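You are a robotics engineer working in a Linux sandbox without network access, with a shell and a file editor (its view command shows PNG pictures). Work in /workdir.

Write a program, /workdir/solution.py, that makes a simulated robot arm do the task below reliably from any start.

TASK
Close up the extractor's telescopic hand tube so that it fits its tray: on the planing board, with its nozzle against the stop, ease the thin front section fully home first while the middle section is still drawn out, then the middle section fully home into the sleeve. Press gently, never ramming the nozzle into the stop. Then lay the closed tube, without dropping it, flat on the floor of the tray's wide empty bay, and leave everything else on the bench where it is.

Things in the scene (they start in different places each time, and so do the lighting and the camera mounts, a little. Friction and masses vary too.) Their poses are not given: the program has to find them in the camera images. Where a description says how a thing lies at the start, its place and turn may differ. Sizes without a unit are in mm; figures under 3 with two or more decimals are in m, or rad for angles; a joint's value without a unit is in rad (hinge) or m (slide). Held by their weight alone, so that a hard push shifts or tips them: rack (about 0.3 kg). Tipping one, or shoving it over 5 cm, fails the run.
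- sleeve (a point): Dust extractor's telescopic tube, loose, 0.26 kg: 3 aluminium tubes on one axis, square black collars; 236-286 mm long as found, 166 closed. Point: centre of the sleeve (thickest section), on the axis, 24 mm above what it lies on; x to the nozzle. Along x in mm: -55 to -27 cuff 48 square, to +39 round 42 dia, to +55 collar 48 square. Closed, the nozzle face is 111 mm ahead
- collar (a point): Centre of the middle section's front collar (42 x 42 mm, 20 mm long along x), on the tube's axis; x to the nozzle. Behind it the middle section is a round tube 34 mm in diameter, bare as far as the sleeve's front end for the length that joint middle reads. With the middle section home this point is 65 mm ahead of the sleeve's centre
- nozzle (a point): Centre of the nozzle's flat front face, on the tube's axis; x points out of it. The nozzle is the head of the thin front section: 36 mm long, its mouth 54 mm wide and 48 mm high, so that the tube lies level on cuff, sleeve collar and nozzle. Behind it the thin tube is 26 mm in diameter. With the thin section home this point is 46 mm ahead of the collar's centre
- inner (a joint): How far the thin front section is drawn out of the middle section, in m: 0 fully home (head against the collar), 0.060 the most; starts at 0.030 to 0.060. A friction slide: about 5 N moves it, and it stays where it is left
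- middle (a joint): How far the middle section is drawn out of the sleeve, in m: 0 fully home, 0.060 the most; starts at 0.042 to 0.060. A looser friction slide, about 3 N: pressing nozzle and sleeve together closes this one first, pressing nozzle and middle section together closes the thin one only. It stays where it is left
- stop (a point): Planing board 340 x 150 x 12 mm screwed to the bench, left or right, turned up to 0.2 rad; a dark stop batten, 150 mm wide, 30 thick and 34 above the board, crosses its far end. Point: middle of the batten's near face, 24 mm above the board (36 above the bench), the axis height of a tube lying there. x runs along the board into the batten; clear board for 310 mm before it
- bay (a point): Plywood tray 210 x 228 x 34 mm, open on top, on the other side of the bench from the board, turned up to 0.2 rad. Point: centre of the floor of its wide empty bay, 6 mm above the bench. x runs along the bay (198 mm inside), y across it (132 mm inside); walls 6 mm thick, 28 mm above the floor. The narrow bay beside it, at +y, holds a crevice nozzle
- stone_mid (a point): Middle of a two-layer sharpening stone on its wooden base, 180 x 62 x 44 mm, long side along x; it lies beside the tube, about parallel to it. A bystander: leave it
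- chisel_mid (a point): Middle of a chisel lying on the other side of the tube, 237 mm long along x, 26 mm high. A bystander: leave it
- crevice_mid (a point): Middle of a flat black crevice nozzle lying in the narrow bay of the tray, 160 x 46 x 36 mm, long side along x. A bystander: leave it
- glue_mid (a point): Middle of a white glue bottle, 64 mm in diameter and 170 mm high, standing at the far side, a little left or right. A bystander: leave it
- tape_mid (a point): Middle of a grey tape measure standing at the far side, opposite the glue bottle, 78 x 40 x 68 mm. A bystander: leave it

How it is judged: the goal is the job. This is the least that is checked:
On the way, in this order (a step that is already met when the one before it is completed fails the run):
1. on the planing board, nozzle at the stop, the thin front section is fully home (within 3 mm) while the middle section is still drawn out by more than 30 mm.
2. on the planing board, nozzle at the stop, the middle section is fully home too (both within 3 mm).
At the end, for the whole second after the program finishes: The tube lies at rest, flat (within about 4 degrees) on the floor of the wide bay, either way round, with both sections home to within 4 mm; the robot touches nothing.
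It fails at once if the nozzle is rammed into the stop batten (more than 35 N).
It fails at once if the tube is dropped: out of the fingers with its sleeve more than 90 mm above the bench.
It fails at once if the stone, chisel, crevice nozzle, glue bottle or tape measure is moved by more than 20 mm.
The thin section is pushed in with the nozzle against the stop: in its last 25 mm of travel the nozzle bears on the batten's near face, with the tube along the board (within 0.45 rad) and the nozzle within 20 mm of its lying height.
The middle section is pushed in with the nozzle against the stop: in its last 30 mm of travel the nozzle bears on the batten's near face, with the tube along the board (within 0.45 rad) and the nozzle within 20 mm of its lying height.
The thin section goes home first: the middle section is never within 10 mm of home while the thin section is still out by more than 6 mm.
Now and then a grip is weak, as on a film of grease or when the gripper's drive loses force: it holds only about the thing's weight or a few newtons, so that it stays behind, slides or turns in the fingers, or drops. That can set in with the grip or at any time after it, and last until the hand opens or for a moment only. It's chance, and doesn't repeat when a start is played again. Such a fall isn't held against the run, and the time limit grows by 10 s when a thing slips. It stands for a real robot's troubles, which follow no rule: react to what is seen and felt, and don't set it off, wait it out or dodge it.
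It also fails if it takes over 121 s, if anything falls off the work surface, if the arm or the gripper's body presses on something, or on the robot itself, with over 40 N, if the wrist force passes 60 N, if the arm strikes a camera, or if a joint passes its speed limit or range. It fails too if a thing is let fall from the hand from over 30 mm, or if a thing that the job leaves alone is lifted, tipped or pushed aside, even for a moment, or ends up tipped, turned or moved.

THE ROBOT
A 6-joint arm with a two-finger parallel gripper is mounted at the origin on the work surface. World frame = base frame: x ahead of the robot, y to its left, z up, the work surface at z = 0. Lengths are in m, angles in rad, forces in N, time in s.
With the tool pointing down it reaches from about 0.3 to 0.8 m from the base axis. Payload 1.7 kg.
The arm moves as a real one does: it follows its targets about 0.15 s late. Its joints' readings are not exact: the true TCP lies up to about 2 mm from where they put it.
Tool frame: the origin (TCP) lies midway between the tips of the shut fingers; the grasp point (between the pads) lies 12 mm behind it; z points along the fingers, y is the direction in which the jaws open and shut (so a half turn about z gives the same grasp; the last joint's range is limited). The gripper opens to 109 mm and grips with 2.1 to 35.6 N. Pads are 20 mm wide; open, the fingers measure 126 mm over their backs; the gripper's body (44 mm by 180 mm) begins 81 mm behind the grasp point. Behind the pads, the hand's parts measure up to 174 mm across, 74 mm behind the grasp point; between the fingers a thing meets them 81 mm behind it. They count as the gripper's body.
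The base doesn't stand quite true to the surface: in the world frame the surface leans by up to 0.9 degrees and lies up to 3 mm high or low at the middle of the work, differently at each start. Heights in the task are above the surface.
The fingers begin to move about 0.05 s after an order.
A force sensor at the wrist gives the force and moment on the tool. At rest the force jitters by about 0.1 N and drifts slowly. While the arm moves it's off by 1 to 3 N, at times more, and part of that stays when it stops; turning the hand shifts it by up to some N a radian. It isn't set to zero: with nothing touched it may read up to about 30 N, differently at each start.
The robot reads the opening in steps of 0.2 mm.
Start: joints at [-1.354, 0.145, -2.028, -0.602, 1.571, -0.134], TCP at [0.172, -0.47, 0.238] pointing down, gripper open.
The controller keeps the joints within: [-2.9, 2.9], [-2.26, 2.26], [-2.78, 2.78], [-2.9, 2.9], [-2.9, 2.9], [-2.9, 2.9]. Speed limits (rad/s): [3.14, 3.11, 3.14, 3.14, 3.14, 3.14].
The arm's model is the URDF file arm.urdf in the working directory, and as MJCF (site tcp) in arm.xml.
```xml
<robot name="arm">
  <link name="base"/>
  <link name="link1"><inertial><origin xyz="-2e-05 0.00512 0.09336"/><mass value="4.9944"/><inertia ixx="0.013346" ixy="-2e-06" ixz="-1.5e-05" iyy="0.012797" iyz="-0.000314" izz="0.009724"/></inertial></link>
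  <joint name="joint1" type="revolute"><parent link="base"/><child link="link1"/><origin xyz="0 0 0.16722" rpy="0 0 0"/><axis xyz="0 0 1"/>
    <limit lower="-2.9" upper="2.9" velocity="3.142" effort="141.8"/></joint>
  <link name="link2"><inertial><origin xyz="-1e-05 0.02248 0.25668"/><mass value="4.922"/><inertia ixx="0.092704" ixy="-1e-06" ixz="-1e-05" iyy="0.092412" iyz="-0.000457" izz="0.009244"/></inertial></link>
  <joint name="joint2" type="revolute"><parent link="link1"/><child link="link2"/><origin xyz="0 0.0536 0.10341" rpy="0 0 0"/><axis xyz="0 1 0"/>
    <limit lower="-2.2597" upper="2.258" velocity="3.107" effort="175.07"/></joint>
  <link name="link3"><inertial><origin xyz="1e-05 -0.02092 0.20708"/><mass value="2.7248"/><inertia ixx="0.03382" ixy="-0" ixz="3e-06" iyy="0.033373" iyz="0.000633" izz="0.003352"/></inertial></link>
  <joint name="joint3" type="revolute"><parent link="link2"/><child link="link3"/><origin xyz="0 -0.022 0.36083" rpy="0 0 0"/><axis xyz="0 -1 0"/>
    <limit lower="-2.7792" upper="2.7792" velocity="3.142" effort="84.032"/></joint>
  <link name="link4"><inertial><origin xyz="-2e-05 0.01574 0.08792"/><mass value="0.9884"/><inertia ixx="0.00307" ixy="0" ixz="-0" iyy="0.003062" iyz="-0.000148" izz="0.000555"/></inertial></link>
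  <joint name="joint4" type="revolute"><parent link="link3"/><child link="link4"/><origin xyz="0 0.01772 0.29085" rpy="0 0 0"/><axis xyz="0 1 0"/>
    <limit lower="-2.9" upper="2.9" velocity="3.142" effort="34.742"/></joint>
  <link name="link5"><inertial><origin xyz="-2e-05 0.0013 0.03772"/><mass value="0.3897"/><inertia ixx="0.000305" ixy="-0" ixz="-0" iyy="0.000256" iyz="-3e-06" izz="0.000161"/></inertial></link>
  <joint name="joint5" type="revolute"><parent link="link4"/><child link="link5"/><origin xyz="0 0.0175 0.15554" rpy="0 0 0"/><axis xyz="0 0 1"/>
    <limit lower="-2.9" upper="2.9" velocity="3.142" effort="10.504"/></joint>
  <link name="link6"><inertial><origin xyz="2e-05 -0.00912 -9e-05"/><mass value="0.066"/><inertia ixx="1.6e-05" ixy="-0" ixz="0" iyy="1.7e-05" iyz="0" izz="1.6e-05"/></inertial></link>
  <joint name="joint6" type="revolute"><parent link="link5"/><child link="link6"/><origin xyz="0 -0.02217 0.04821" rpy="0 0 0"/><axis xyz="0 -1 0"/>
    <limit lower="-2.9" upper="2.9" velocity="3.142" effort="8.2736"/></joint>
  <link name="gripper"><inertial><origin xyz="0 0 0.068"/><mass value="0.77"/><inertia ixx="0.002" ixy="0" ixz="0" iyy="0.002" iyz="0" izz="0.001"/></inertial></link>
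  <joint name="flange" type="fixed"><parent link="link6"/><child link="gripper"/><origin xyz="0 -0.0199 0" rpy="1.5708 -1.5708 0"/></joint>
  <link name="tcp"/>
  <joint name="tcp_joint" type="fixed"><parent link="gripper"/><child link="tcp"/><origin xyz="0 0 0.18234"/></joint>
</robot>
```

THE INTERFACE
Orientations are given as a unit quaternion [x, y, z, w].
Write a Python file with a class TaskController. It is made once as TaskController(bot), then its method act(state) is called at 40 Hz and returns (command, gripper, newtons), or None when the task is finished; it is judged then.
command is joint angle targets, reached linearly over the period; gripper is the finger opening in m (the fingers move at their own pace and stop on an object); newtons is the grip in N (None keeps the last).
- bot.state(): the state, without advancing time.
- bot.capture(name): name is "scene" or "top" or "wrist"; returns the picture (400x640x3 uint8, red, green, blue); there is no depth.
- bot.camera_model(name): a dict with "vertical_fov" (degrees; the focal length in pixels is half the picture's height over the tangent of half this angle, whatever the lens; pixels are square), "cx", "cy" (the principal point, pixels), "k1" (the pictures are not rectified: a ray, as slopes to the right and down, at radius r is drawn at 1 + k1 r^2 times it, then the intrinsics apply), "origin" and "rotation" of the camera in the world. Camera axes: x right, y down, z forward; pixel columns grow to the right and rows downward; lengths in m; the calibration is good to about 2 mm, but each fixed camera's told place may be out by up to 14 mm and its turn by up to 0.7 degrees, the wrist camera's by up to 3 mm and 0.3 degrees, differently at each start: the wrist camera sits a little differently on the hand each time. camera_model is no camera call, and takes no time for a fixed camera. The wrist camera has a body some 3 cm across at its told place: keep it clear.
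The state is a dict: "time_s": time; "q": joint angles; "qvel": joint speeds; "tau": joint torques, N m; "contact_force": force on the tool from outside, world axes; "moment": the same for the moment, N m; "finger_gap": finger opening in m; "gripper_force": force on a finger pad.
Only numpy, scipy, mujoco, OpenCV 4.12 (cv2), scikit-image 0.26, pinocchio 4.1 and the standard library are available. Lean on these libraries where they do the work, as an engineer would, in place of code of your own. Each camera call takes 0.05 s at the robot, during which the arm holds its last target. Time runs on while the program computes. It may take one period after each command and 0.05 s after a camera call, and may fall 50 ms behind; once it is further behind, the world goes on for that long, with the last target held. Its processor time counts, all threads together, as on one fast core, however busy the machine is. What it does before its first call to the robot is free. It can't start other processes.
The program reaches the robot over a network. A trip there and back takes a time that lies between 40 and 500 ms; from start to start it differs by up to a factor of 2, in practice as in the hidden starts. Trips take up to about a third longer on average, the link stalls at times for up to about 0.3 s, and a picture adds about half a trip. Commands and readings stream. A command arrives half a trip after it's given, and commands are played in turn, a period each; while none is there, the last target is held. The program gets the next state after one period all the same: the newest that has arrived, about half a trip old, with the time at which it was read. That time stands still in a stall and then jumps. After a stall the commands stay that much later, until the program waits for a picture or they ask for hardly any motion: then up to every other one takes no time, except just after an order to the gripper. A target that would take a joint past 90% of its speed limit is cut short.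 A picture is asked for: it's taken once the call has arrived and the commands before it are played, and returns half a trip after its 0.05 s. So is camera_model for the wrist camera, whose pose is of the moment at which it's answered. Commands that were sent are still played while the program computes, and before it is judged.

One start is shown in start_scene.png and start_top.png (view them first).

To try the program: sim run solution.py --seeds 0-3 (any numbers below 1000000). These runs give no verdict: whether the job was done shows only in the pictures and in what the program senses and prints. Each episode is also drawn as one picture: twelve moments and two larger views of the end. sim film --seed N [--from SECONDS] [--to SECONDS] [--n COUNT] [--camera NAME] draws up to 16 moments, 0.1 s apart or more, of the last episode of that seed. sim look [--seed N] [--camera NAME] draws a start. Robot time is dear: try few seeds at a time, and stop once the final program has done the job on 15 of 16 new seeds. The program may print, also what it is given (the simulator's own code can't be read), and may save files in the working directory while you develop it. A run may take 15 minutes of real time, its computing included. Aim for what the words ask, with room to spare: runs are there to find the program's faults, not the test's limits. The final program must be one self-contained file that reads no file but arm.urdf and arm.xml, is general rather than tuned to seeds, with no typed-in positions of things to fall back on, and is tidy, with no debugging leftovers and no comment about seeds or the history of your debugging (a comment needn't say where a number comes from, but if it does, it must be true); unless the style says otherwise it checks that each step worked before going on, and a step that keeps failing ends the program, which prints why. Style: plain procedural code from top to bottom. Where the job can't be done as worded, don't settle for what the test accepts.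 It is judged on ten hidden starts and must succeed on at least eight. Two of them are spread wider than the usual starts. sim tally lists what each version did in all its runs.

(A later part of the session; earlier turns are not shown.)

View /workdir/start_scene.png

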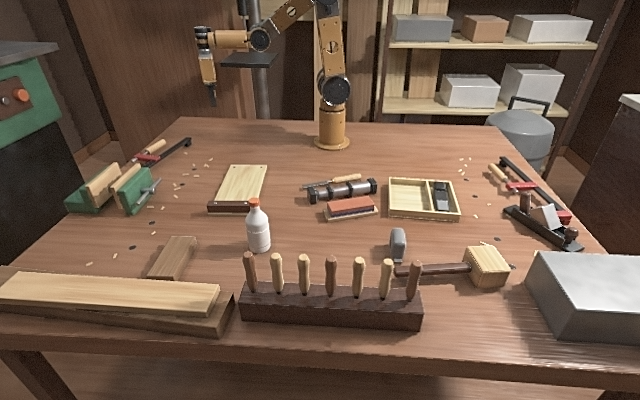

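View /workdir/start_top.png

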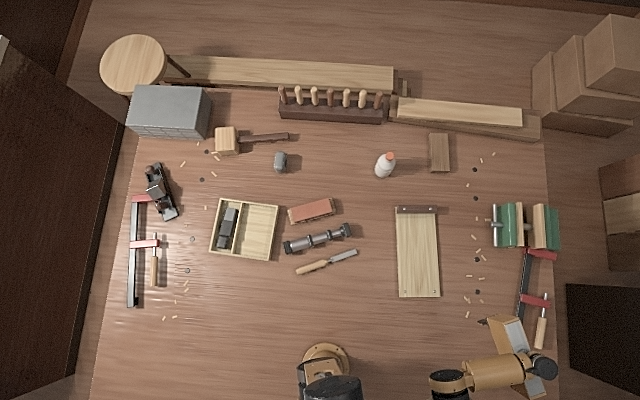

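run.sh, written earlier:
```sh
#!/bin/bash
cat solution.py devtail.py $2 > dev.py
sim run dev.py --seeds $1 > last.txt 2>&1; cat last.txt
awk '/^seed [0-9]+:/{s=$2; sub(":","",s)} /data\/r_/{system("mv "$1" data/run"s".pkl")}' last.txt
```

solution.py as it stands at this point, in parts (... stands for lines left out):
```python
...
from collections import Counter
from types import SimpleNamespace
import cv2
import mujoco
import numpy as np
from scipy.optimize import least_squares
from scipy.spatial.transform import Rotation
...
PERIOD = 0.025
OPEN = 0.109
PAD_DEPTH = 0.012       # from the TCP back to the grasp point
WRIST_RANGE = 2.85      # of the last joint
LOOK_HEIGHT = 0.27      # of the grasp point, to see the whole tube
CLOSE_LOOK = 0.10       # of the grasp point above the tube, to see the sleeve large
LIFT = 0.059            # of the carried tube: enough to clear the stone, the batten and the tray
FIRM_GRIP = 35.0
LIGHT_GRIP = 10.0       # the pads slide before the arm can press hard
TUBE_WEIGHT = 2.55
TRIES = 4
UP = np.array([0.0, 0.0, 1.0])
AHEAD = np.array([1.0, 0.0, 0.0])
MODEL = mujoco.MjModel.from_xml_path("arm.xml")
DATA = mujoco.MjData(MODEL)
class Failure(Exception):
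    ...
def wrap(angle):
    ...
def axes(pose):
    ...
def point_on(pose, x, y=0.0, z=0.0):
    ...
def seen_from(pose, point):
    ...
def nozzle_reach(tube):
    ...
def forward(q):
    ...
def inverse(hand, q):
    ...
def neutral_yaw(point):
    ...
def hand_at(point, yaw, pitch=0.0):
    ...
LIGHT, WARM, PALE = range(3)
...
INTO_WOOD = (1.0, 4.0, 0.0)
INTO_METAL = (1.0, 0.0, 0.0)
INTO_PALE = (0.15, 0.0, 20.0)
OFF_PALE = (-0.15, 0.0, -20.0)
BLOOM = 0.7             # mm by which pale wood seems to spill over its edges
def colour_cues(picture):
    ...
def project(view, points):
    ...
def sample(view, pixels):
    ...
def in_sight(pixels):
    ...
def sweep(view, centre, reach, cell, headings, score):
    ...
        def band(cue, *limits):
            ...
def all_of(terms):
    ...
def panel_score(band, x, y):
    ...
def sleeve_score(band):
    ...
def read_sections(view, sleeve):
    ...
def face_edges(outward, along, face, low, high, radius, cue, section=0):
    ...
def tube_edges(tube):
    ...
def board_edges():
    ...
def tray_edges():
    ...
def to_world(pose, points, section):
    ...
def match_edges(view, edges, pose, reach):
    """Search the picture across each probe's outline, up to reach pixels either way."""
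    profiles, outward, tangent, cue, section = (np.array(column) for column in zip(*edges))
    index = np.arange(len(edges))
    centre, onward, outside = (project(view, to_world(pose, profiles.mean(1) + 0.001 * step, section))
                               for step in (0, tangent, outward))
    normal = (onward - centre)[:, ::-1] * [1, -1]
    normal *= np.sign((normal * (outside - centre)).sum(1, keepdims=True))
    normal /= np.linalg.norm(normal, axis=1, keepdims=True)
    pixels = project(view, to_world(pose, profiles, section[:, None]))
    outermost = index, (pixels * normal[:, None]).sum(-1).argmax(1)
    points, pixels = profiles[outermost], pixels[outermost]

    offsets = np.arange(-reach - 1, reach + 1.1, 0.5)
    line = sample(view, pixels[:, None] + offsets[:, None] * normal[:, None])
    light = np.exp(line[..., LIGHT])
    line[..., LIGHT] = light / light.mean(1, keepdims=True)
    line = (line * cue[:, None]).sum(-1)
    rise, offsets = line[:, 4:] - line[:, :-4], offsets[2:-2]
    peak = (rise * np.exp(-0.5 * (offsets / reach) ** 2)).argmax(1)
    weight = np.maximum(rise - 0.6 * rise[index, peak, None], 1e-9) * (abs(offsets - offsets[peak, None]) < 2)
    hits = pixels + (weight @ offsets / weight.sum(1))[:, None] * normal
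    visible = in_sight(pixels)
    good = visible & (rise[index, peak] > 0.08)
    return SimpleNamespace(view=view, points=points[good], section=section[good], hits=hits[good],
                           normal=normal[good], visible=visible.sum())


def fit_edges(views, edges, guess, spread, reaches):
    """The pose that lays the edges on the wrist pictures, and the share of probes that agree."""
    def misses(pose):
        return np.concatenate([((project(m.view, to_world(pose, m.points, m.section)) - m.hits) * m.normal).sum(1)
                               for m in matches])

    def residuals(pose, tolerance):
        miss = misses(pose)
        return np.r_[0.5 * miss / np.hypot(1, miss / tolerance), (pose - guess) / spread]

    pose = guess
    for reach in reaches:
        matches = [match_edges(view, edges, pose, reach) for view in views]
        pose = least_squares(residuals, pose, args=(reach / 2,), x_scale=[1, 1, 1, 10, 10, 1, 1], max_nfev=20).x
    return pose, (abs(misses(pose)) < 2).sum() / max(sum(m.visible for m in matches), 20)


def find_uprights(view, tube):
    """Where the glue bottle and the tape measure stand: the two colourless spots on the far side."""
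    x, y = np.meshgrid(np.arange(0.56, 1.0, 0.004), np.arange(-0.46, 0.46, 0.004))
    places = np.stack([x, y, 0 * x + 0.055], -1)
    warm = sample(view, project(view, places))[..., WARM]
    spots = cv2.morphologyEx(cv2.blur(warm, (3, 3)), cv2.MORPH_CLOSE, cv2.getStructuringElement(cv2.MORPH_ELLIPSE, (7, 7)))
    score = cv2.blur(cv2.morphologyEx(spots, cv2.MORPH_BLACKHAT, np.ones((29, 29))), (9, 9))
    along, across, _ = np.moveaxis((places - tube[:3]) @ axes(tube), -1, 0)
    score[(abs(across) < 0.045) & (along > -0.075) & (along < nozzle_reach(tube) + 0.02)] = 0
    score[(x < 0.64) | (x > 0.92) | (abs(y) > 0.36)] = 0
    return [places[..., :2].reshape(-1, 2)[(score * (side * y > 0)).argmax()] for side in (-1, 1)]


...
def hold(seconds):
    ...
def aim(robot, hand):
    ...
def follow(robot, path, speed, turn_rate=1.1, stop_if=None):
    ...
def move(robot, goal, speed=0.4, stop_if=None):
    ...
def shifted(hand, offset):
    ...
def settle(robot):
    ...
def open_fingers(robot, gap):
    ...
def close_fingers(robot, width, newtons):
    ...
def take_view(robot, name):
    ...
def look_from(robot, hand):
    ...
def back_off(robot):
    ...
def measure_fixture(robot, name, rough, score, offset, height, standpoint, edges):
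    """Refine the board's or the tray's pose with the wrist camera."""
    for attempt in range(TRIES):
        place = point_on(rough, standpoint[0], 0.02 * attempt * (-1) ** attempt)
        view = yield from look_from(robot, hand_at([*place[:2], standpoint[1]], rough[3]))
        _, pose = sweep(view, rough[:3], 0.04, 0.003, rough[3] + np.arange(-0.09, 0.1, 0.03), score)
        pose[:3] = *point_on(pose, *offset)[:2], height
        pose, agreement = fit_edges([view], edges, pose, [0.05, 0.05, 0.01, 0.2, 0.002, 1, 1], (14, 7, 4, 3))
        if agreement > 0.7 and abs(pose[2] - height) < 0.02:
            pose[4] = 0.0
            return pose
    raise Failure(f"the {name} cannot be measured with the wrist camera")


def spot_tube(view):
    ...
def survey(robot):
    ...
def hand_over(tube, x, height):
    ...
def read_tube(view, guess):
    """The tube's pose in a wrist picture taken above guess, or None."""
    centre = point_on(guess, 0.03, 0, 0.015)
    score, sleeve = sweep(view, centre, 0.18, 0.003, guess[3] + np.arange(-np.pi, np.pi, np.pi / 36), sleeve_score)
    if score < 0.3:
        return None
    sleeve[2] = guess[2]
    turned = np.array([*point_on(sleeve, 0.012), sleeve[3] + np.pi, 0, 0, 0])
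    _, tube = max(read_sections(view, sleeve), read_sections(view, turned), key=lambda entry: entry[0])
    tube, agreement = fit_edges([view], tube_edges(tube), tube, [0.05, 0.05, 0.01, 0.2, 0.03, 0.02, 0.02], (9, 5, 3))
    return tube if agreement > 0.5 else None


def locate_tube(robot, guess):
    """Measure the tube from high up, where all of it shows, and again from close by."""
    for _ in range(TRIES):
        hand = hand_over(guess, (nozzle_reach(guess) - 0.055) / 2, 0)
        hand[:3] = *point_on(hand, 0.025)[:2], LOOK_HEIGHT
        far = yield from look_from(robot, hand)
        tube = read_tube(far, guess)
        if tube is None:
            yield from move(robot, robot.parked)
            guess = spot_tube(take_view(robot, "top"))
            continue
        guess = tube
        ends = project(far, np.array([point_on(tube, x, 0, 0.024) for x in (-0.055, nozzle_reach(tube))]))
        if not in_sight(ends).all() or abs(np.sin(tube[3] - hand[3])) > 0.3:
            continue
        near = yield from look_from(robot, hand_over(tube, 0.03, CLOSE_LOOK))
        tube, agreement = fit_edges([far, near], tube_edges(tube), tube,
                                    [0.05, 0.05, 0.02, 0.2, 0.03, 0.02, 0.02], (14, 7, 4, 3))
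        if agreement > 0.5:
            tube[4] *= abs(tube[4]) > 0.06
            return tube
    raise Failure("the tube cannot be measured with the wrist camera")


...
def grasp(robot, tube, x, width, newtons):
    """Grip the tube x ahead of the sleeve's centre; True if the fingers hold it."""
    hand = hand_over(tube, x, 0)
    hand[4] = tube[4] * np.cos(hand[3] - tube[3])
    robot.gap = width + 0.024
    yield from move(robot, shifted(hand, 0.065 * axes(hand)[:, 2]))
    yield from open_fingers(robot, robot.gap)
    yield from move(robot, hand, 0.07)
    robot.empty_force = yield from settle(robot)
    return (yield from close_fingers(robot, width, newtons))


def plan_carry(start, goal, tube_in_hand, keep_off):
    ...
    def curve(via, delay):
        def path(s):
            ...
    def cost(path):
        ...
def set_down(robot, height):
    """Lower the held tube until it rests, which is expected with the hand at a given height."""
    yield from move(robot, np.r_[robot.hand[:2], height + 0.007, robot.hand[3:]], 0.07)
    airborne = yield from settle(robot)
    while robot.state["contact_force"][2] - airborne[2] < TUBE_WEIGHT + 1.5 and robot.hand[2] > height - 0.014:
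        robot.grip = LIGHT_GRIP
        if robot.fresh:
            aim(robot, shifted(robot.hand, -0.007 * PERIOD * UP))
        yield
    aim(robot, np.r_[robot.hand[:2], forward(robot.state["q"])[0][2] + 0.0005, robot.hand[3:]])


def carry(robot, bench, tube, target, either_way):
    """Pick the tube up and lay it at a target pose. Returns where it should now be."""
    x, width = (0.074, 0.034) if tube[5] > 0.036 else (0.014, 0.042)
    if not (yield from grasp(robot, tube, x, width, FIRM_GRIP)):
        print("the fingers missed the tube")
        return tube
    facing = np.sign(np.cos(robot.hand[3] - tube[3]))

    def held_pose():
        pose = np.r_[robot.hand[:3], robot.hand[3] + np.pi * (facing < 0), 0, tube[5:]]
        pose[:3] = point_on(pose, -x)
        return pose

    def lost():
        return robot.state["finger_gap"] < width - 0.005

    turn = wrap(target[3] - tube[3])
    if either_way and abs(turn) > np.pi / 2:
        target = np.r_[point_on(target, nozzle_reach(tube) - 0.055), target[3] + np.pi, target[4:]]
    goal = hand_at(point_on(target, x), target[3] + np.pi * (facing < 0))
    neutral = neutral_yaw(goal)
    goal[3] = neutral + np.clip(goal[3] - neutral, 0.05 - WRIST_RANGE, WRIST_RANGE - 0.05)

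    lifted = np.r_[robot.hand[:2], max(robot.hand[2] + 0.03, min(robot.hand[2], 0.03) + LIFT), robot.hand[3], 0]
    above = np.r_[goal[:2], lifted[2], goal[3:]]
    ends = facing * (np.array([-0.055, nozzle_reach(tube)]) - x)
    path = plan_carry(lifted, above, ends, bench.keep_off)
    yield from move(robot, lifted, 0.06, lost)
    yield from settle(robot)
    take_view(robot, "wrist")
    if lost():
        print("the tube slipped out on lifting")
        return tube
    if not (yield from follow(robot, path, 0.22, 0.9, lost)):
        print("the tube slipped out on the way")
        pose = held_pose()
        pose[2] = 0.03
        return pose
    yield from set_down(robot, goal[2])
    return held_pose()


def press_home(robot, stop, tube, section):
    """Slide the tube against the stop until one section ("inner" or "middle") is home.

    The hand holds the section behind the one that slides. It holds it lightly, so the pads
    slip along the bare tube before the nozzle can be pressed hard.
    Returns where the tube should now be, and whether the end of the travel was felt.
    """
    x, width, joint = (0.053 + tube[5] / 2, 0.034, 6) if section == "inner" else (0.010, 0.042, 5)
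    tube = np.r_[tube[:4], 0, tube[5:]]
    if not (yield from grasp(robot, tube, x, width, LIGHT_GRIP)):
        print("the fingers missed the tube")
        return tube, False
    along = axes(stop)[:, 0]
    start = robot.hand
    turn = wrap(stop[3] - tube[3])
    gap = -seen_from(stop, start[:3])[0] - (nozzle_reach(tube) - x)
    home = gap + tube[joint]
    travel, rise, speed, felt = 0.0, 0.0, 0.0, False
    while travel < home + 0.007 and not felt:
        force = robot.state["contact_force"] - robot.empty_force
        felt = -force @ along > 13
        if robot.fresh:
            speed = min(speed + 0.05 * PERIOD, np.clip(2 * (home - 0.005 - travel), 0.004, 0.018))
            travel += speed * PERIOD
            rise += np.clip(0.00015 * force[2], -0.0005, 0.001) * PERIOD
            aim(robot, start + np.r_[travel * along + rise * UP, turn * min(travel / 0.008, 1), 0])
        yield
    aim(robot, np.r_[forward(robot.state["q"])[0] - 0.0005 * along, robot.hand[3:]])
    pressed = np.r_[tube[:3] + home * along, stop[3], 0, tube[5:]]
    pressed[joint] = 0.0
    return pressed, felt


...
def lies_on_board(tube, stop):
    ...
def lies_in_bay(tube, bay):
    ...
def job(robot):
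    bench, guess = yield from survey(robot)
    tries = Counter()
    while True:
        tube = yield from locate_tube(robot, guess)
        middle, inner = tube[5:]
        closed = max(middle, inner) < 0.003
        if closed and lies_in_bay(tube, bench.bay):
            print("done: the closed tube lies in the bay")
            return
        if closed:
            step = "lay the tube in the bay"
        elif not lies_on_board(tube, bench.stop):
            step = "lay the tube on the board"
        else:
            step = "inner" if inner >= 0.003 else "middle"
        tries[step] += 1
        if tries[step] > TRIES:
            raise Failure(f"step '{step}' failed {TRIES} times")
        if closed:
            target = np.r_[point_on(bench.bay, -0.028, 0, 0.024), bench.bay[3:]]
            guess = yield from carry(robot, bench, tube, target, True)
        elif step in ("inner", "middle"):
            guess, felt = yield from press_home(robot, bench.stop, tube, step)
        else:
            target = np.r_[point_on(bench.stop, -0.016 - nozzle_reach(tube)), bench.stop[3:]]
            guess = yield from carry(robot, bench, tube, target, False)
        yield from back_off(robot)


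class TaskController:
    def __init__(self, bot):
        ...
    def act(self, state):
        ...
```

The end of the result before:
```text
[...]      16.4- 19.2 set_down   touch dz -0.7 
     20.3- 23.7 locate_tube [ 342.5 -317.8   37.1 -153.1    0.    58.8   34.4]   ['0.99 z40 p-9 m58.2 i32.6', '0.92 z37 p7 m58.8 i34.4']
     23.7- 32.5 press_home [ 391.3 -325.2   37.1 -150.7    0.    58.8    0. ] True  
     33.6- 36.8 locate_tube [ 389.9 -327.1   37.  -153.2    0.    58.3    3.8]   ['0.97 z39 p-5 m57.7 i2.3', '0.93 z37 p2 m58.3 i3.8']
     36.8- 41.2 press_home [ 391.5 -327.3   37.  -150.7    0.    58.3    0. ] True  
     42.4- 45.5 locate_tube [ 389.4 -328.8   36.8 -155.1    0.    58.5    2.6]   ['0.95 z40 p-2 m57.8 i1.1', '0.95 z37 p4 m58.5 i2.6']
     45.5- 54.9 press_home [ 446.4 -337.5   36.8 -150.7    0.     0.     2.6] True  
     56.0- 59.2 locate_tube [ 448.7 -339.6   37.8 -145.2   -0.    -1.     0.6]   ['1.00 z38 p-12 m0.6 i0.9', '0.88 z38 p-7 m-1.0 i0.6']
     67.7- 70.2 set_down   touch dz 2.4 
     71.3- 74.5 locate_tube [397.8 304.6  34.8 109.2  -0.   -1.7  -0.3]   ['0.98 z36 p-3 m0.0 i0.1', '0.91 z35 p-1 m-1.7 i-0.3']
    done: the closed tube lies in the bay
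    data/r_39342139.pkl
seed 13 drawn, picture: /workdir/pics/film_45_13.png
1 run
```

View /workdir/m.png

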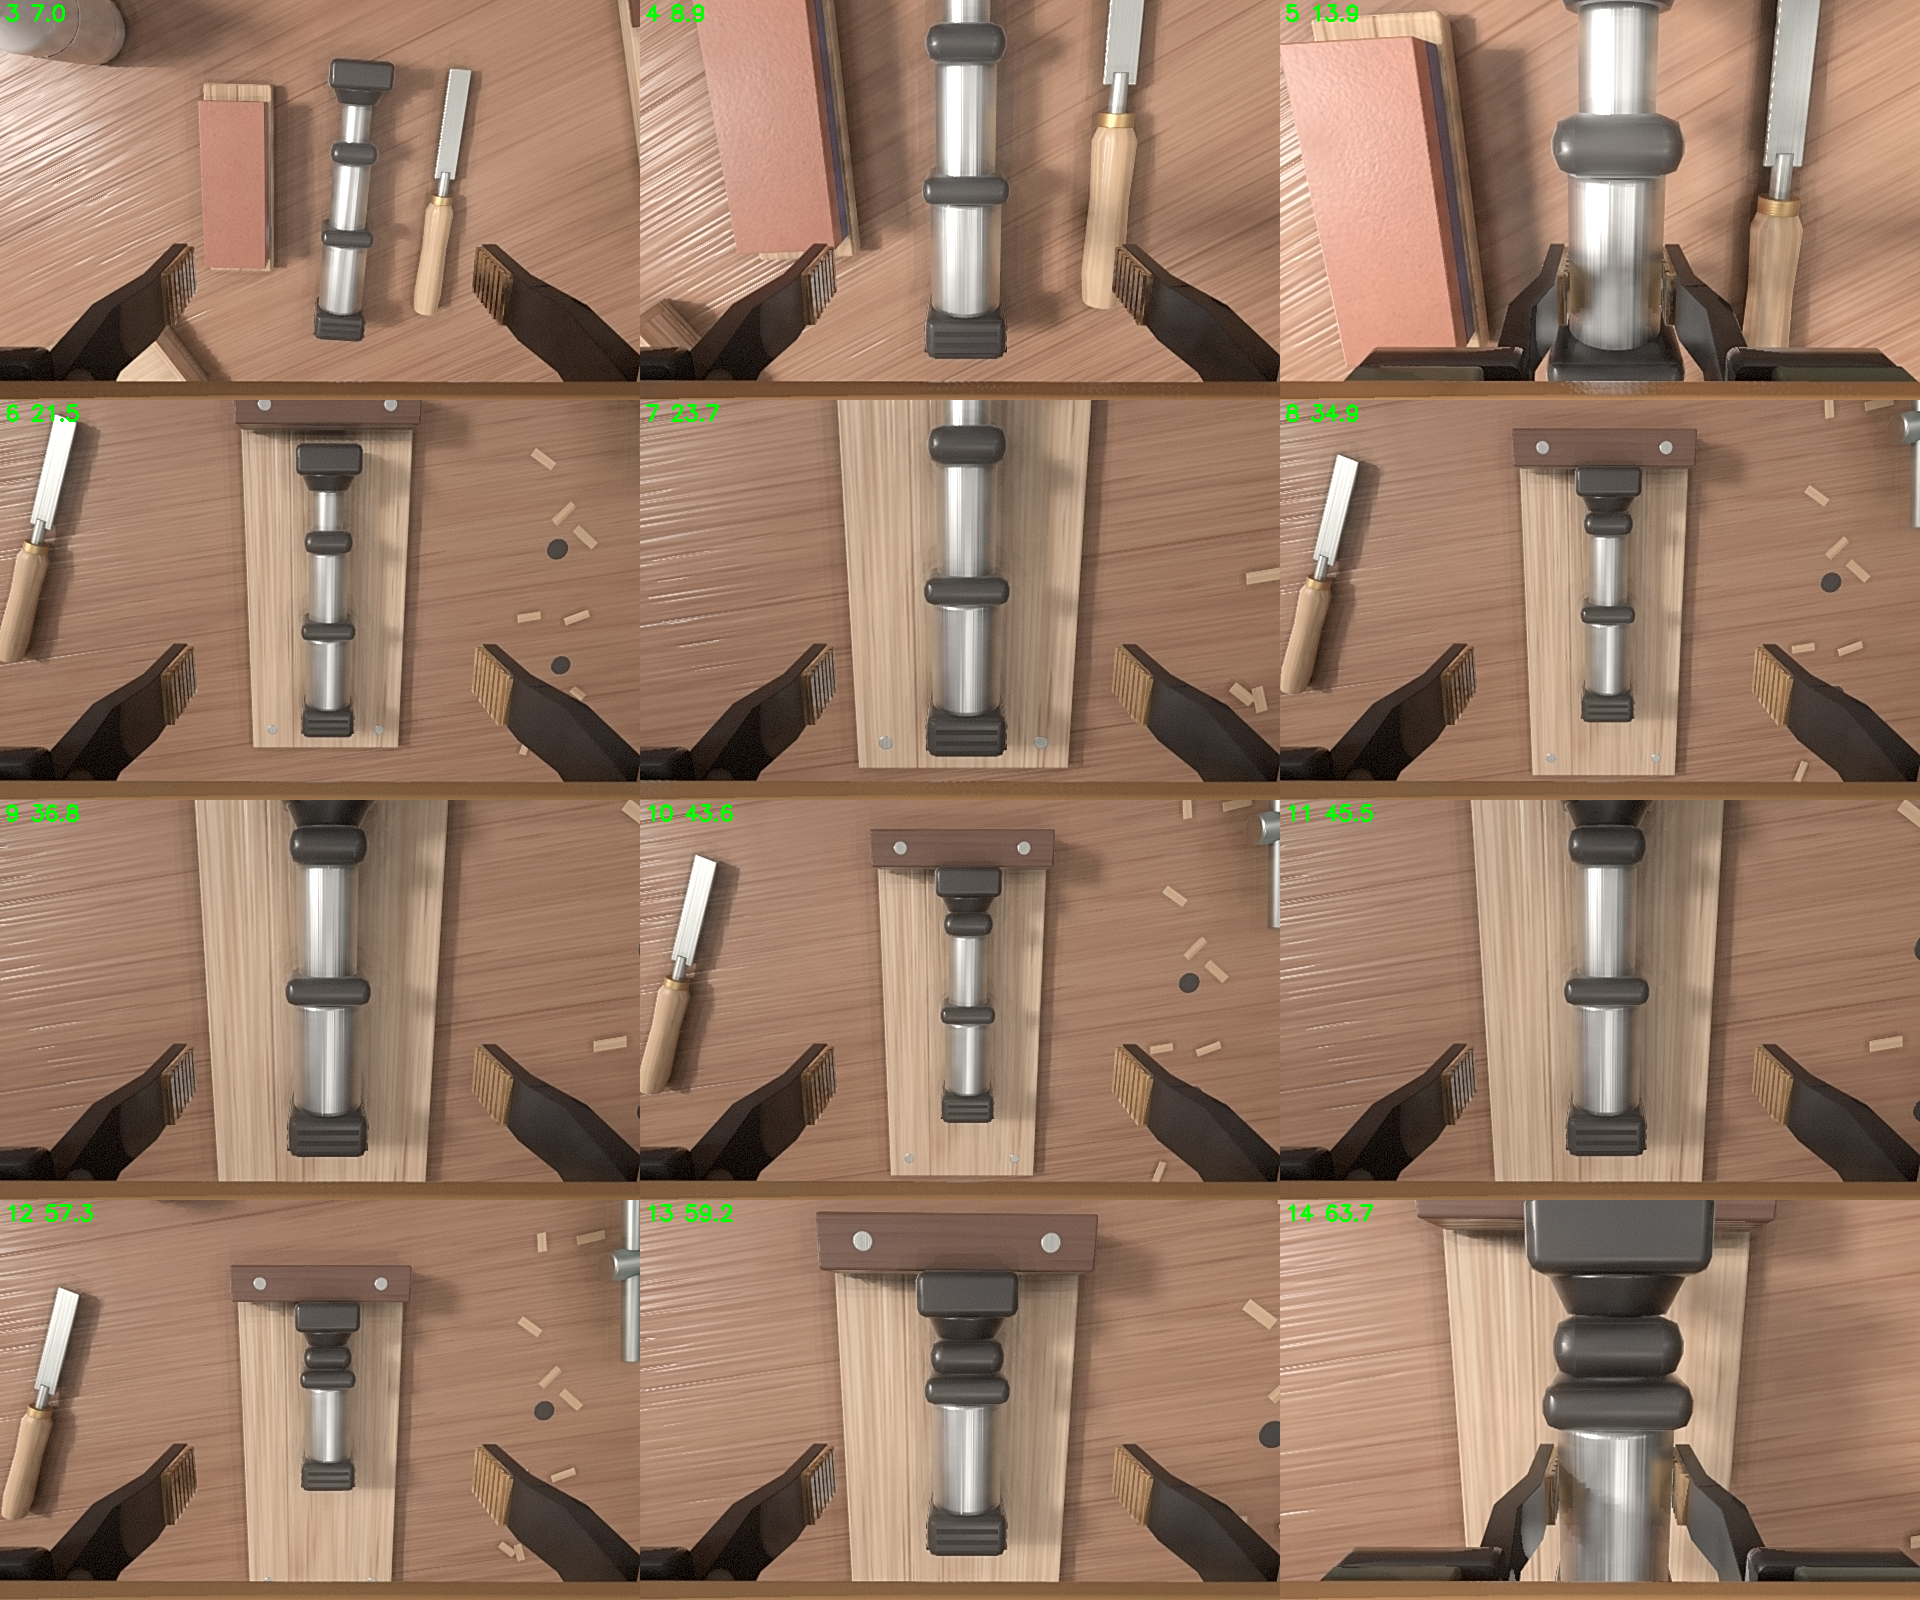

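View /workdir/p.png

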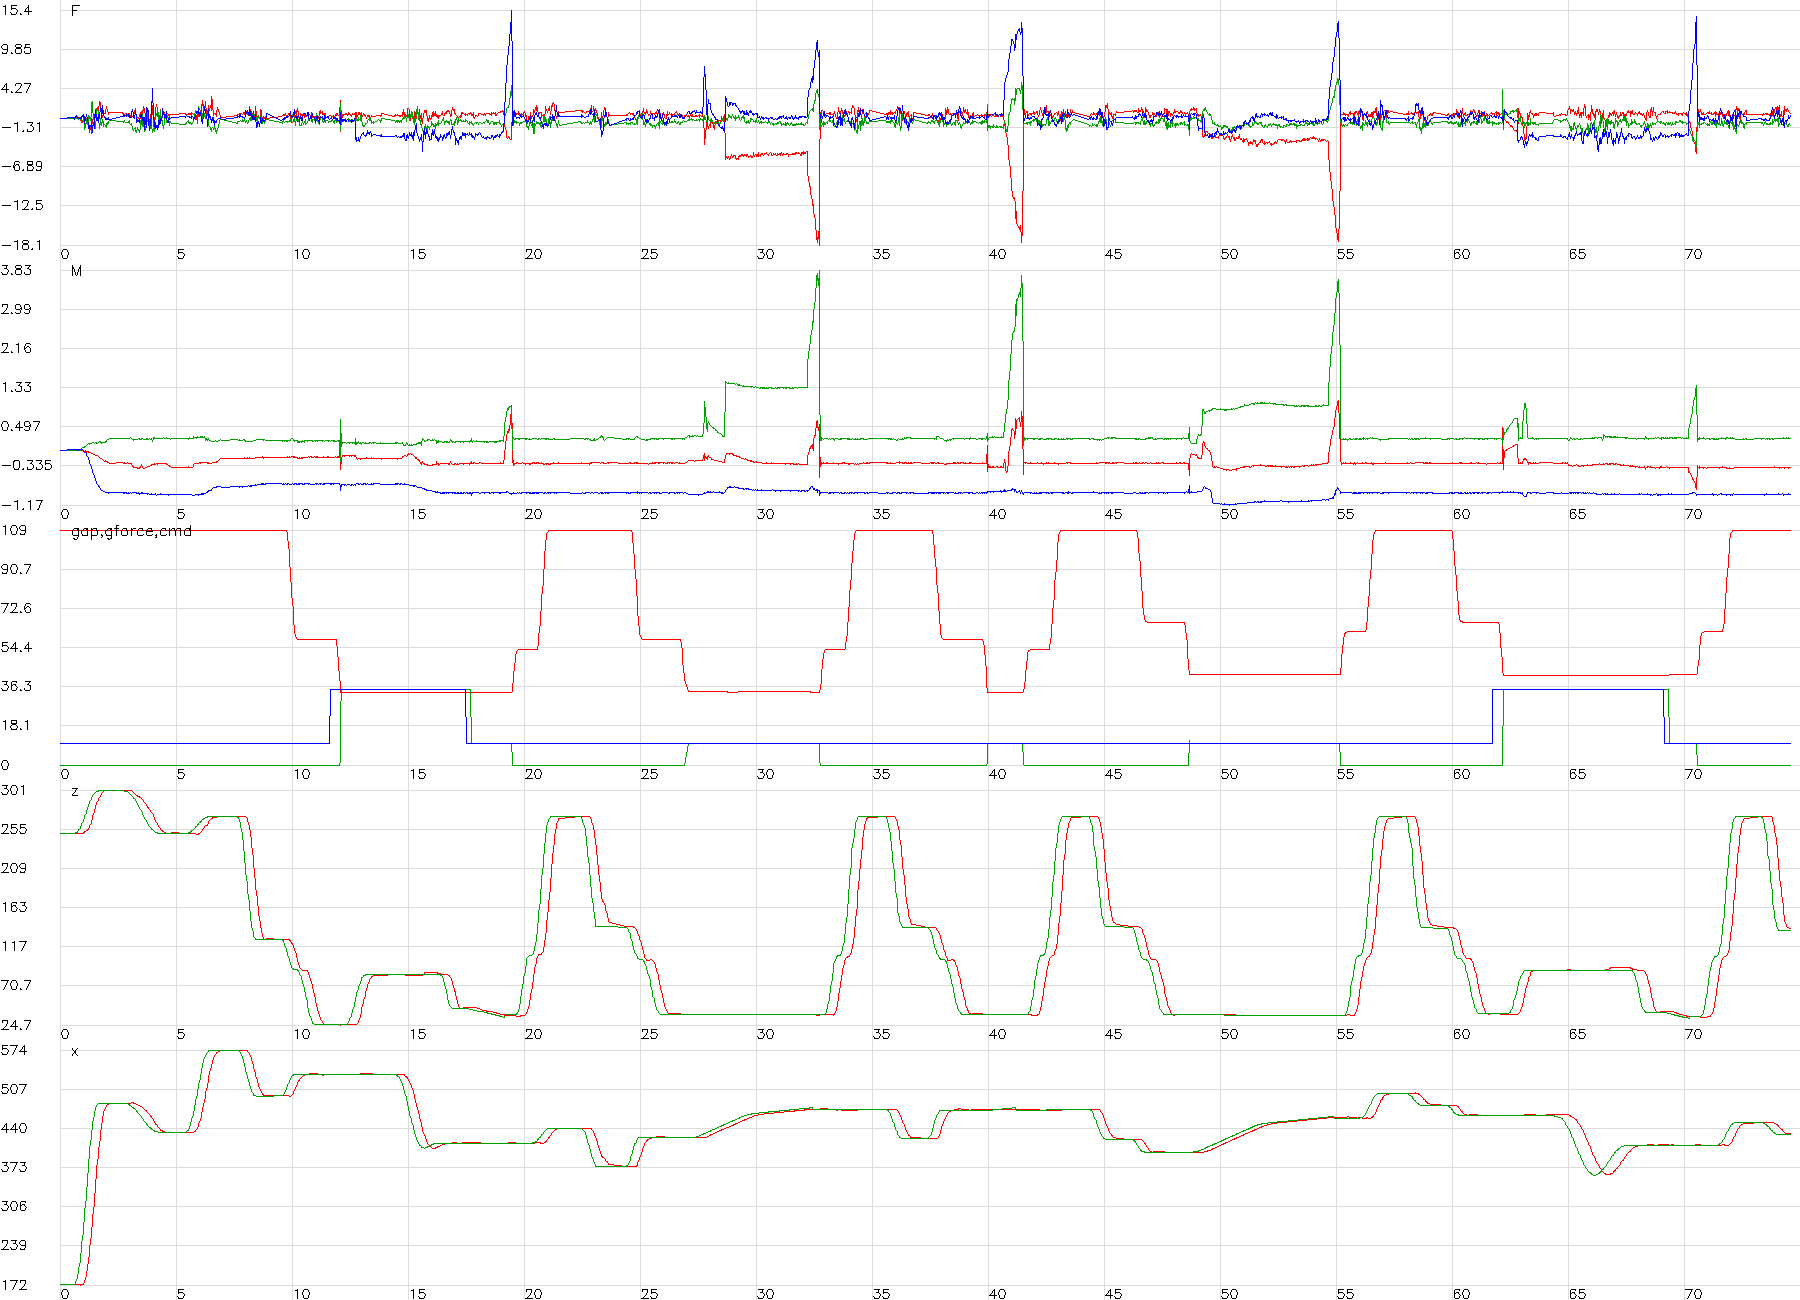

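```bash
cd /workdir; cat > com.py <<'E'
import pickle,sys,numpy as np
np.set_printoptions(precision=3,suppress=True,linewidth=170)
for s in sys.argv[1:]:
    L=pickle.load(open(f'data/run{s}.pkl','rb')); S=np.array(L['st']); ev=L['ev']
    for k,e in enumerate(ev):
        if e[0]=='carry' and e[2]=='in':
            g=[x for x in ev[k:] if x[0]=='grasp' and x[2]=='out'][0][1]
            c=g-np.argmax(S[g::-1,17]<30)
            f=[x[1] for x in ev[k:] if x[0]=='follow' and x[2]=='in' and x[1]>g+5]
            if not f: continue
            a=S[c-5:c].mean(0); b=S[f[0]-5:f[0]].mean(0); d=b-a; y=a[15]
            print(s,'t%.1f'%a[0],'gap %.1f'%(b[7]*1e3),'dF',d[1:4],'dM',d[4:7],'com ahead (hand x) %.1f'%((d[4:6]@[-np.sin(y),np.cos(y)])/2.55*1e3))
E
python3 com.py 2 13
```

```text
2 t11.5 gap 33.4 dF [-0.103  0.043 -3.045] dM [0.01  0.083 0.002] com ahead (hand x) 32.5
2 t31.3 gap 33.4 dF [-0.357  0.253 -2.885] dM [ 0.018 -0.056 -0.002] com ahead (hand x) -22.4
13 t11.5 gap 33.4 dF [ 0.138  0.058 -2.616] dM [-0.037 -0.05  -0.009] com ahead (hand x) -24.3
13 t61.6 gap 41.4 dF [-0.084 -0.324 -3.265] dM [ 0.001 -0.008 -0.   ] com ahead (hand x) -3.1
```

```bash
cd /workdir; python3 - <<'E'
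s=open('solution.py').read()
def rep(a,b):
    global s
    assert a in s,a
    s=s.replace(a,b)
rep('''        near = yield from look_from(robot, hand_over(tube, 0.03, CLOSE_LOOK))
        tube, agreement = fit_edges([far, near], tube_edges(tube), tube,
                                    [0.05, 0.05, 0.02, 0.2, 0.03, 0.02, 0.02], (14, 7, 4, 3))
''','''        # With the thin section nearly home, the close look has to take in the nozzle.
        x = 0.03 + (tube[5] if tube[6] < 0.012 else 0)
        near = yield from look_from(robot, hand_over(tube, x, CLOSE_LOOK))
        tube, agreement = fit_edges(near, tube_edges(tube), tube,
                                    [0.05, 0.05, 0.005, 0.02, 0.02, 0.003, 0.003], (14, 7, 4, 3))
''')
rep("fit_edges([view]","fit_edges(view")
a=s.index("    return SimpleNamespace(view=view, points"); b=s.index("def find_uprights")
s=s[:a]+'''    return points[good], section[good], hits[good], normal[good], visible.sum()


def fit_edges(view, edges, guess, spread, reaches):
    """The pose that lays the edges on a wrist picture, and the share of probes that agree."""
    def misses(pose):
        return ((project(view, to_world(pose, points, section)) - hits) * normal).sum(1)

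    def residuals(pose):
        miss = misses(pose)
        return np.r_[0.5 * miss / np.hypot(1, 2 * miss / reach), (pose - guess) / spread]

    pose = guess
    for reach in reaches:
        points, section, hits, normal, visible = match_edges(view, edges, pose, reach)
        pose = least_squares(residuals, pose, x_scale=[1, 1, 1, 10, 10, 1, 1], max_nfev=20).x
    return pose, (abs(misses(pose)) < 2).sum() / max(visible, 20)


def shifted_in_hand(before, after):
    """Whether the held tube's black and metal stretches moved between two wrist pictures."""
    a, b = (np.gradient(cv2.blur(colour_cues(picture[:370, 308:348])[..., LIGHT], (1, 5)).mean(1))
            for picture in (before, after))
    match = np.correlate(a, b, "full") / (np.linalg.norm(a) * np.linalg.norm(b))
    return abs(match.argmax() - (len(a) - 1)) > 6 or match.max() < 0.4


'''+s[b:]
rep("width + 0.024","width + 0.022")
rep('''    yield from move(robot, np.r_[robot.hand[:2], height + 0.007, robot.hand[3:]], 0.07)
    airborne = yield from settle(robot)
    while robot.state["contact_force"][2] - airborne[2] < TUBE_WEIGHT + 1.5 and robot.hand[2] > height - 0.014:
        robot.grip = LIGHT_GRIP
        if robot.fresh:
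            aim(robot, shifted(robot.hand, -0.007 * PERIOD * UP))
        yield
    aim(robot, np.r_[robot.hand[:2], forward(robot.state["q"])[0][2] + 0.0005, robot.hand[3:]])
''','''    def support():
        return robot.state["contact_force"][2] - airborne[2]

    robot.grip = LIGHT_GRIP
    airborne = yield from settle(robot)
    if (yield from move(robot, np.r_[robot.hand[:2], height + 0.007, robot.hand[3:]], 0.05, lambda: support() > 12)):
        yield from settle(robot)
        while support() < TUBE_WEIGHT + 3 and robot.hand[2] > height - 0.012:
            if robot.fresh:
                aim(robot, shifted(robot.hand, -0.007 * PERIOD * UP))
            yield
    aim(robot, np.r_[robot.hand[:2], forward(robot.state["q"])[0][2] + 0.0005, robot.hand[3:]])
''')
a=s.index("def carry("); b=s.index("def press_home")
s=s[:a]+'''def carry(robot, bench, tube, target):
    """Pick the tube up where it balances and lay it at a target pose. Returns where it should now be."""
    x, width = (0.047, 0.048) if tube[5] > 0.025 else (0.011 + tube[5] / 2, 0.042)
    if not (yield from grasp(robot, tube, x, width, FIRM_GRIP)):
        print("the fingers missed the tube")
        return tube
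    gripped = robot.bot.capture("wrist")
    picked = robot.hand
    reverse = np.pi * (np.cos(picked[3] - tube[3]) < 0)

    def lost():
        return robot.state["finger_gap"] < width - 0.005

    lifted = np.r_[picked[:2], max(picked[2] + 0.03, min(picked[2], 0.03) + LIFT), picked[3], 0]
    if lies_on_board(tube, bench.stop):
        lifted[:3] -= 0.006 * axes(bench.stop)[:, 0]
    goal = hand_at(point_on(target, x), target[3] + reverse)
    neutral = neutral_yaw(goal)
    goal[3] = neutral + np.clip(goal[3] - neutral, 0.05 - WRIST_RANGE, WRIST_RANGE - 0.05)
    ends = np.cos(reverse) * (np.array([-0.055, nozzle_reach(tube)]) - x)
    path = plan_carry(lifted, np.r_[goal[:2], lifted[2], goal[3:]], ends, bench.keep_off)

    yield from move(robot, lifted, 0.06, lost)
    yield from hold(0.15)
    if shifted_in_hand(gripped, robot.bot.capture("wrist")) or lost():
        print("the tube slipped on lifting")
        if not lost():
            yield from set_down(robot, picked[2])
        return tube

    arrived = yield from follow(robot, path, 0.22, 0.9, lost)
    yield from settle(robot)
    if arrived and not lost():
        yield from set_down(robot, goal[2])
    else:
        print("the tube slipped out on the way")
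    laid = np.r_[robot.hand[:2], target[2], robot.hand[3] + reverse, 0, tube[5:]]
    laid[:3] = point_on(laid, -x)
    return laid


'''+s[b:]
rep('''            target = np.r_[point_on(bench.bay, -0.028, 0, 0.024), bench.bay[3:]]
            guess = yield from carry(robot, bench, tube, target, True)''','''            target = bench.bay.copy()
            target[3] += np.pi * (np.cos(tube[3] - target[3]) < 0)
            target[:3] = point_on(target, -0.028, 0, 0.024)
            guess = yield from carry(robot, bench, tube, target)''')
rep("target, False)","target)")
open('solution.py','w').write(s)
E
cat >> devtail.py <<'E'
_sh=shifted_in_hand
def shifted_in_hand(a0,b0):
    for p in (a0,b0): LOG['views'].append(('hand',_t(),p,None,None))
    a, b = (np.gradient(cv2.blur(colour_cues(picture[:370, 308:348])[..., LIGHT], (1, 5)).mean(1)) for picture in (a0, b0))
    match = np.correlate(a, b, "full") / (np.linalg.norm(a) * np.linalg.norm(b))
    print('      in hand lag',match.argmax()-369,round(match.max(),2)); return _sh(a0,b0)
E
./run.sh 0-3
```

```text
seed 0: ran (75.29 s, 1.07 s of it while the program computed)
  peaks (forces smoothed over 0.04 s; joint_speed as a share of its limit): {'wrist_N': 21.34, 'joint_speed': 0.62}
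  printed:
      0.0-  2.4 measure_fixture [ 542.5 -232.6   37.9   21.6    0.     0.     0. ]   ['1.00 z38 p0 m0.0 i0.0']
      2.4-  5.3 measure_fixture [ 416.9  395.6   11.6 -146.1    0.     0.     0. ]   ['1.00 z12 p0 m0.0 i0.0']
      5.3- 10.0 locate_tube [431.   -8.6  25.3 654.6  -0.   57.4  55.2]   ['1.00 z27 p-7 m57.9 i55.2', '0.94 z25 p-9 m57.4 i55.2']
          in hand lag 0 1.0
     17.8- 21.2 set_down   touch dz -2.0 
     22.4- 26.1 locate_tube [ 304.4 -239.3   37.1   20.1   -0.    56.6   55. ]   ['0.99 z40 p-9 m57.5 i55.0', '1.00 z37 p-10 m56.6 i55.0']
     26.1- 36.6 press_home [ 375.  -237.8   37.1   21.6    0.    56.6    0. ] True  
     37.8- 41.1 locate_tube [ 372.7 -238.    37.3   20.6   -0.    57.1    1.6]   ['1.00 z40 p-12 m56.7 i2.2', '0.95 z37 p-3 m57.1 i1.6']
     41.1- 51.4 press_home [ 430.  -236.7   37.3   21.6    0.     0.     1.6] True  
     52.6- 56.0 locate_tube [ 429.7 -237.4   35.6   27.7   -0.     1.     1.4]   ['0.98 z38 p-17 m0.6 i1.0', '0.96 z36 p-18 m1.0 i1.4']
          in hand lag 0 0.99
     65.1- 68.5 set_down   touch dz -0.4 
     69.7- 73.0 locate_tube [ 389.3  400.3   35.  -144.7   -0.     0.8    1. ]   ['1.00 z35 p-18 m0.4 i0.5', '0.96 z35 p-17 m0.8 i1.0']
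    done: the closed tube lies in the bay
    data/r_37210020.pkl
seed 1: ran (68.51 s, 1.01 s of it while the program computed)
  peaks (forces smoothed over 0.04 s; joint_speed as a share of its limit): {'wrist_N': 18.79, 'joint_speed': 0.55}
  printed:
      0.0-  2.2 measure_fixture [ 537.  -450.    42.5  -33.8    0.     0.     0. ]   ['1.00 z42 p0 m0.0 i0.0']
      2.2-  4.8 measure_fixture [396.9 200.2   8.3 -84.5   0.    0.    0. ]   ['1.00 z8 p0 m0.0 i0.0']
      4.8-  8.9 locate_tube [  611.3    10.     22.4 -1682.3    -0.     49.2    40.1]   ['0.94 z23 p-1 m48.5 i40.1', '0.94 z22 p-13 m49.2 i40.1']
          in hand lag 0 1.0
     17.8- 21.1 set_down   touch dz -3.8 
     22.2- 25.4 locate_tube [ 323.  -440.6   39.3  -33.2    0.    47.7   38.6]   ['1.00 z42 p5 m48.6 i38.6', '0.96 z39 p3 m47.7 i38.6']
     25.4- 34.0 press_home [ 378.5 -442.5   39.3  -33.8    0.    47.7    0. ] True  
     35.1- 38.2 locate_tube [ 376.1 -438.9   39.4  -36.9    0.    48.6   -0.9]   ['0.98 z41 p4 m48.9 i-1.2', '0.98 z39 p10 m48.6 i-0.9']
     38.2- 46.8 press_home [ 427.1 -440.6   39.4  -33.8    0.     0.    -0.9] True  
     47.9- 51.0 locate_tube [ 424.9 -439.    37.6  -38.2    0.     0.4    0.8]   ['0.96 z40 p-2 m0.5 i0.8', '0.96 z38 p0 m0.4 i0.8']
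          in hand lag 0 0.99
     59.2- 62.3 set_down   touch dz -0.2 
     63.5- 66.6 locate_tube [370.9 205.7  33.1 -85.    0.   -1.1  -0.5]   ['1.00 z36 p1 m-3.1 i-2.6', '0.96 z33 p1 m-1.1 i-0.5']
    done: the closed tube lies in the bay
    data/r_35948726.pkl
seed 2: ran (73.68 s, 1.05 s of it while the program computed)
  peaks (forces smoothed over 0.04 s; joint_speed as a share of its limit): {'wrist_N': 19.11, 'joint_speed': 0.65}
  printed:
      0.0-  2.2 measure_fixture [ 401.9 -367.2   -0.1    7.4    0.     0.     0. ]   ['1.00 z-0 p-0 m0.0 i0.0']
      2.2-  4.9 measure_fixture [543.4 378.1  38.5  71.8   0.    0.    0. ]   ['1.00 z39 p-0 m0.0 i0.0']
      4.9-  8.9 locate_tube [  684.8    68.7    22.6 -3149.8    -0.     54.7    46.5]   ['1.00 z23 p-6 m54.0 i46.5', '0.91 z23 p-7 m54.7 i46.5']
          in hand lag 0 0.99
     18.4- 21.4 set_down   touch dz 0.0 
     22.6- 27.7 locate_tube [ 311.2  361.1   36.8 6358.2   -0.    53.5   48.2]   ['1.00 z39 p-12 m53.9 i48.2', '0.98 z37 p-11 m53.5 i48.2']
     27.7- 37.3 press_home [379.4 366.   36.8  71.8   0.   53.5   0. ] True  
     38.5- 41.6 locate_tube [377.3 365.   37.7  72.6   0.   53.8   0.2]   ['1.00 z40 p-4 m53.9 i0.1', '0.98 z38 p3 m53.8 i0.2']
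     41.6- 50.7 press_home [432.6 368.9  37.7  71.8   0.    0.    0.2] True  
     51.9- 55.1 locate_tube [431.1 368.4  35.7  75.   -0.   -0.2   0.4]   ['1.00 z38 p-15 m-1.0 i-0.4', '0.96 z36 p-17 m-0.2 i0.4']
          in hand lag 0 0.98
     63.9- 67.4 set_down   touch dz -1.5 
     68.5- 71.8 locate_tube [ 376.  -369.5   22.4    6.3   -0.     0.3    0.2]   ['0.94 z25 p-8 m-0.3 i-0.4', '0.98 z22 p-16 m0.3 i0.2']
    done: the closed tube lies in the bay
    data/r_35959294.pkl
seed 3: ran (67.88 s, 1.02 s of it while the program computed)
  peaks (forces smoothed over 0.04 s; joint_speed as a share of its limit): {'wrist_N': 18.77, 'joint_speed': 0.51}
  printed:
      0.0-  2.2 measure_fixture [ 449.1 -371.7   -0.6  192.8    0.     0.     0. ]   ['1.00 z-1 p-0 m0.0 i0.0']
      2.2-  4.9 measure_fixture [583.5 378.2  33.   61.1   0.    0.    0. ]   ['1.00 z33 p-0 m0.0 i0.0']
      4.9-  9.1 locate_tube [  468.9    79.     21.1 -1719.6    -0.     54.9    27.2]   ['0.93 z23 p-3 m54.6 i27.2', '0.80 z21 p-3 m54.9 i27.2']
          in hand lag 0 1.0
     16.5- 19.3 set_down   touch dz 1.5 
     20.4- 23.6 locate_tube [374.6 366.8  31.1  65.2  -0.   49.   34.5]   ['0.94 z34 p-17 m48.8 i34.5', '0.92 z31 p-24 m49.0 i34.5']
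     23.6- 31.7 press_home [423.7 369.8  31.1  61.1   0.   49.    0. ] True  
     32.9- 36.0 locate_tube [421.1 371.1  32.4  61.6  -0.   48.8   2.3]   ['1.00 z33 p-11 m48.4 i2.5', '0.98 z32 p-8 m48.8 i2.3']
     36.0- 44.7 press_home [470.2 374.1  32.4  61.1   0.    0.    2.3] True  
     45.8- 49.0 locate_tube [469.9 374.5  30.7  61.2  -0.    0.8   0.5]   ['1.00 z32 p-17 m1.1 i0.9', '1.00 z31 p-26 m0.8 i0.5']
          in hand lag 0 0.98
     58.0- 61.5 set_down   touch dz -1.9 
     62.7- 65.9 locate_tube [ 423.5 -378.1   20.9  193.5   -0.     0.6    0.2]   ['1.00 z21 p-12 m1.1 i0.8', '0.96 z21 p-23 m0.6 i0.2']
    done: the closed tube lies in the bay
    data/r_35670185.pkl
seed 0 drawn, picture: /workdir/pics/film_49_0.png
seed 1 drawn, picture: /workdir/pics/film_49_1.png
seed 2 drawn, picture: /workdir/pics/film_49_2.png
seed 3 drawn, picture: /workdir/pics/film_49_3.png
4 run
```

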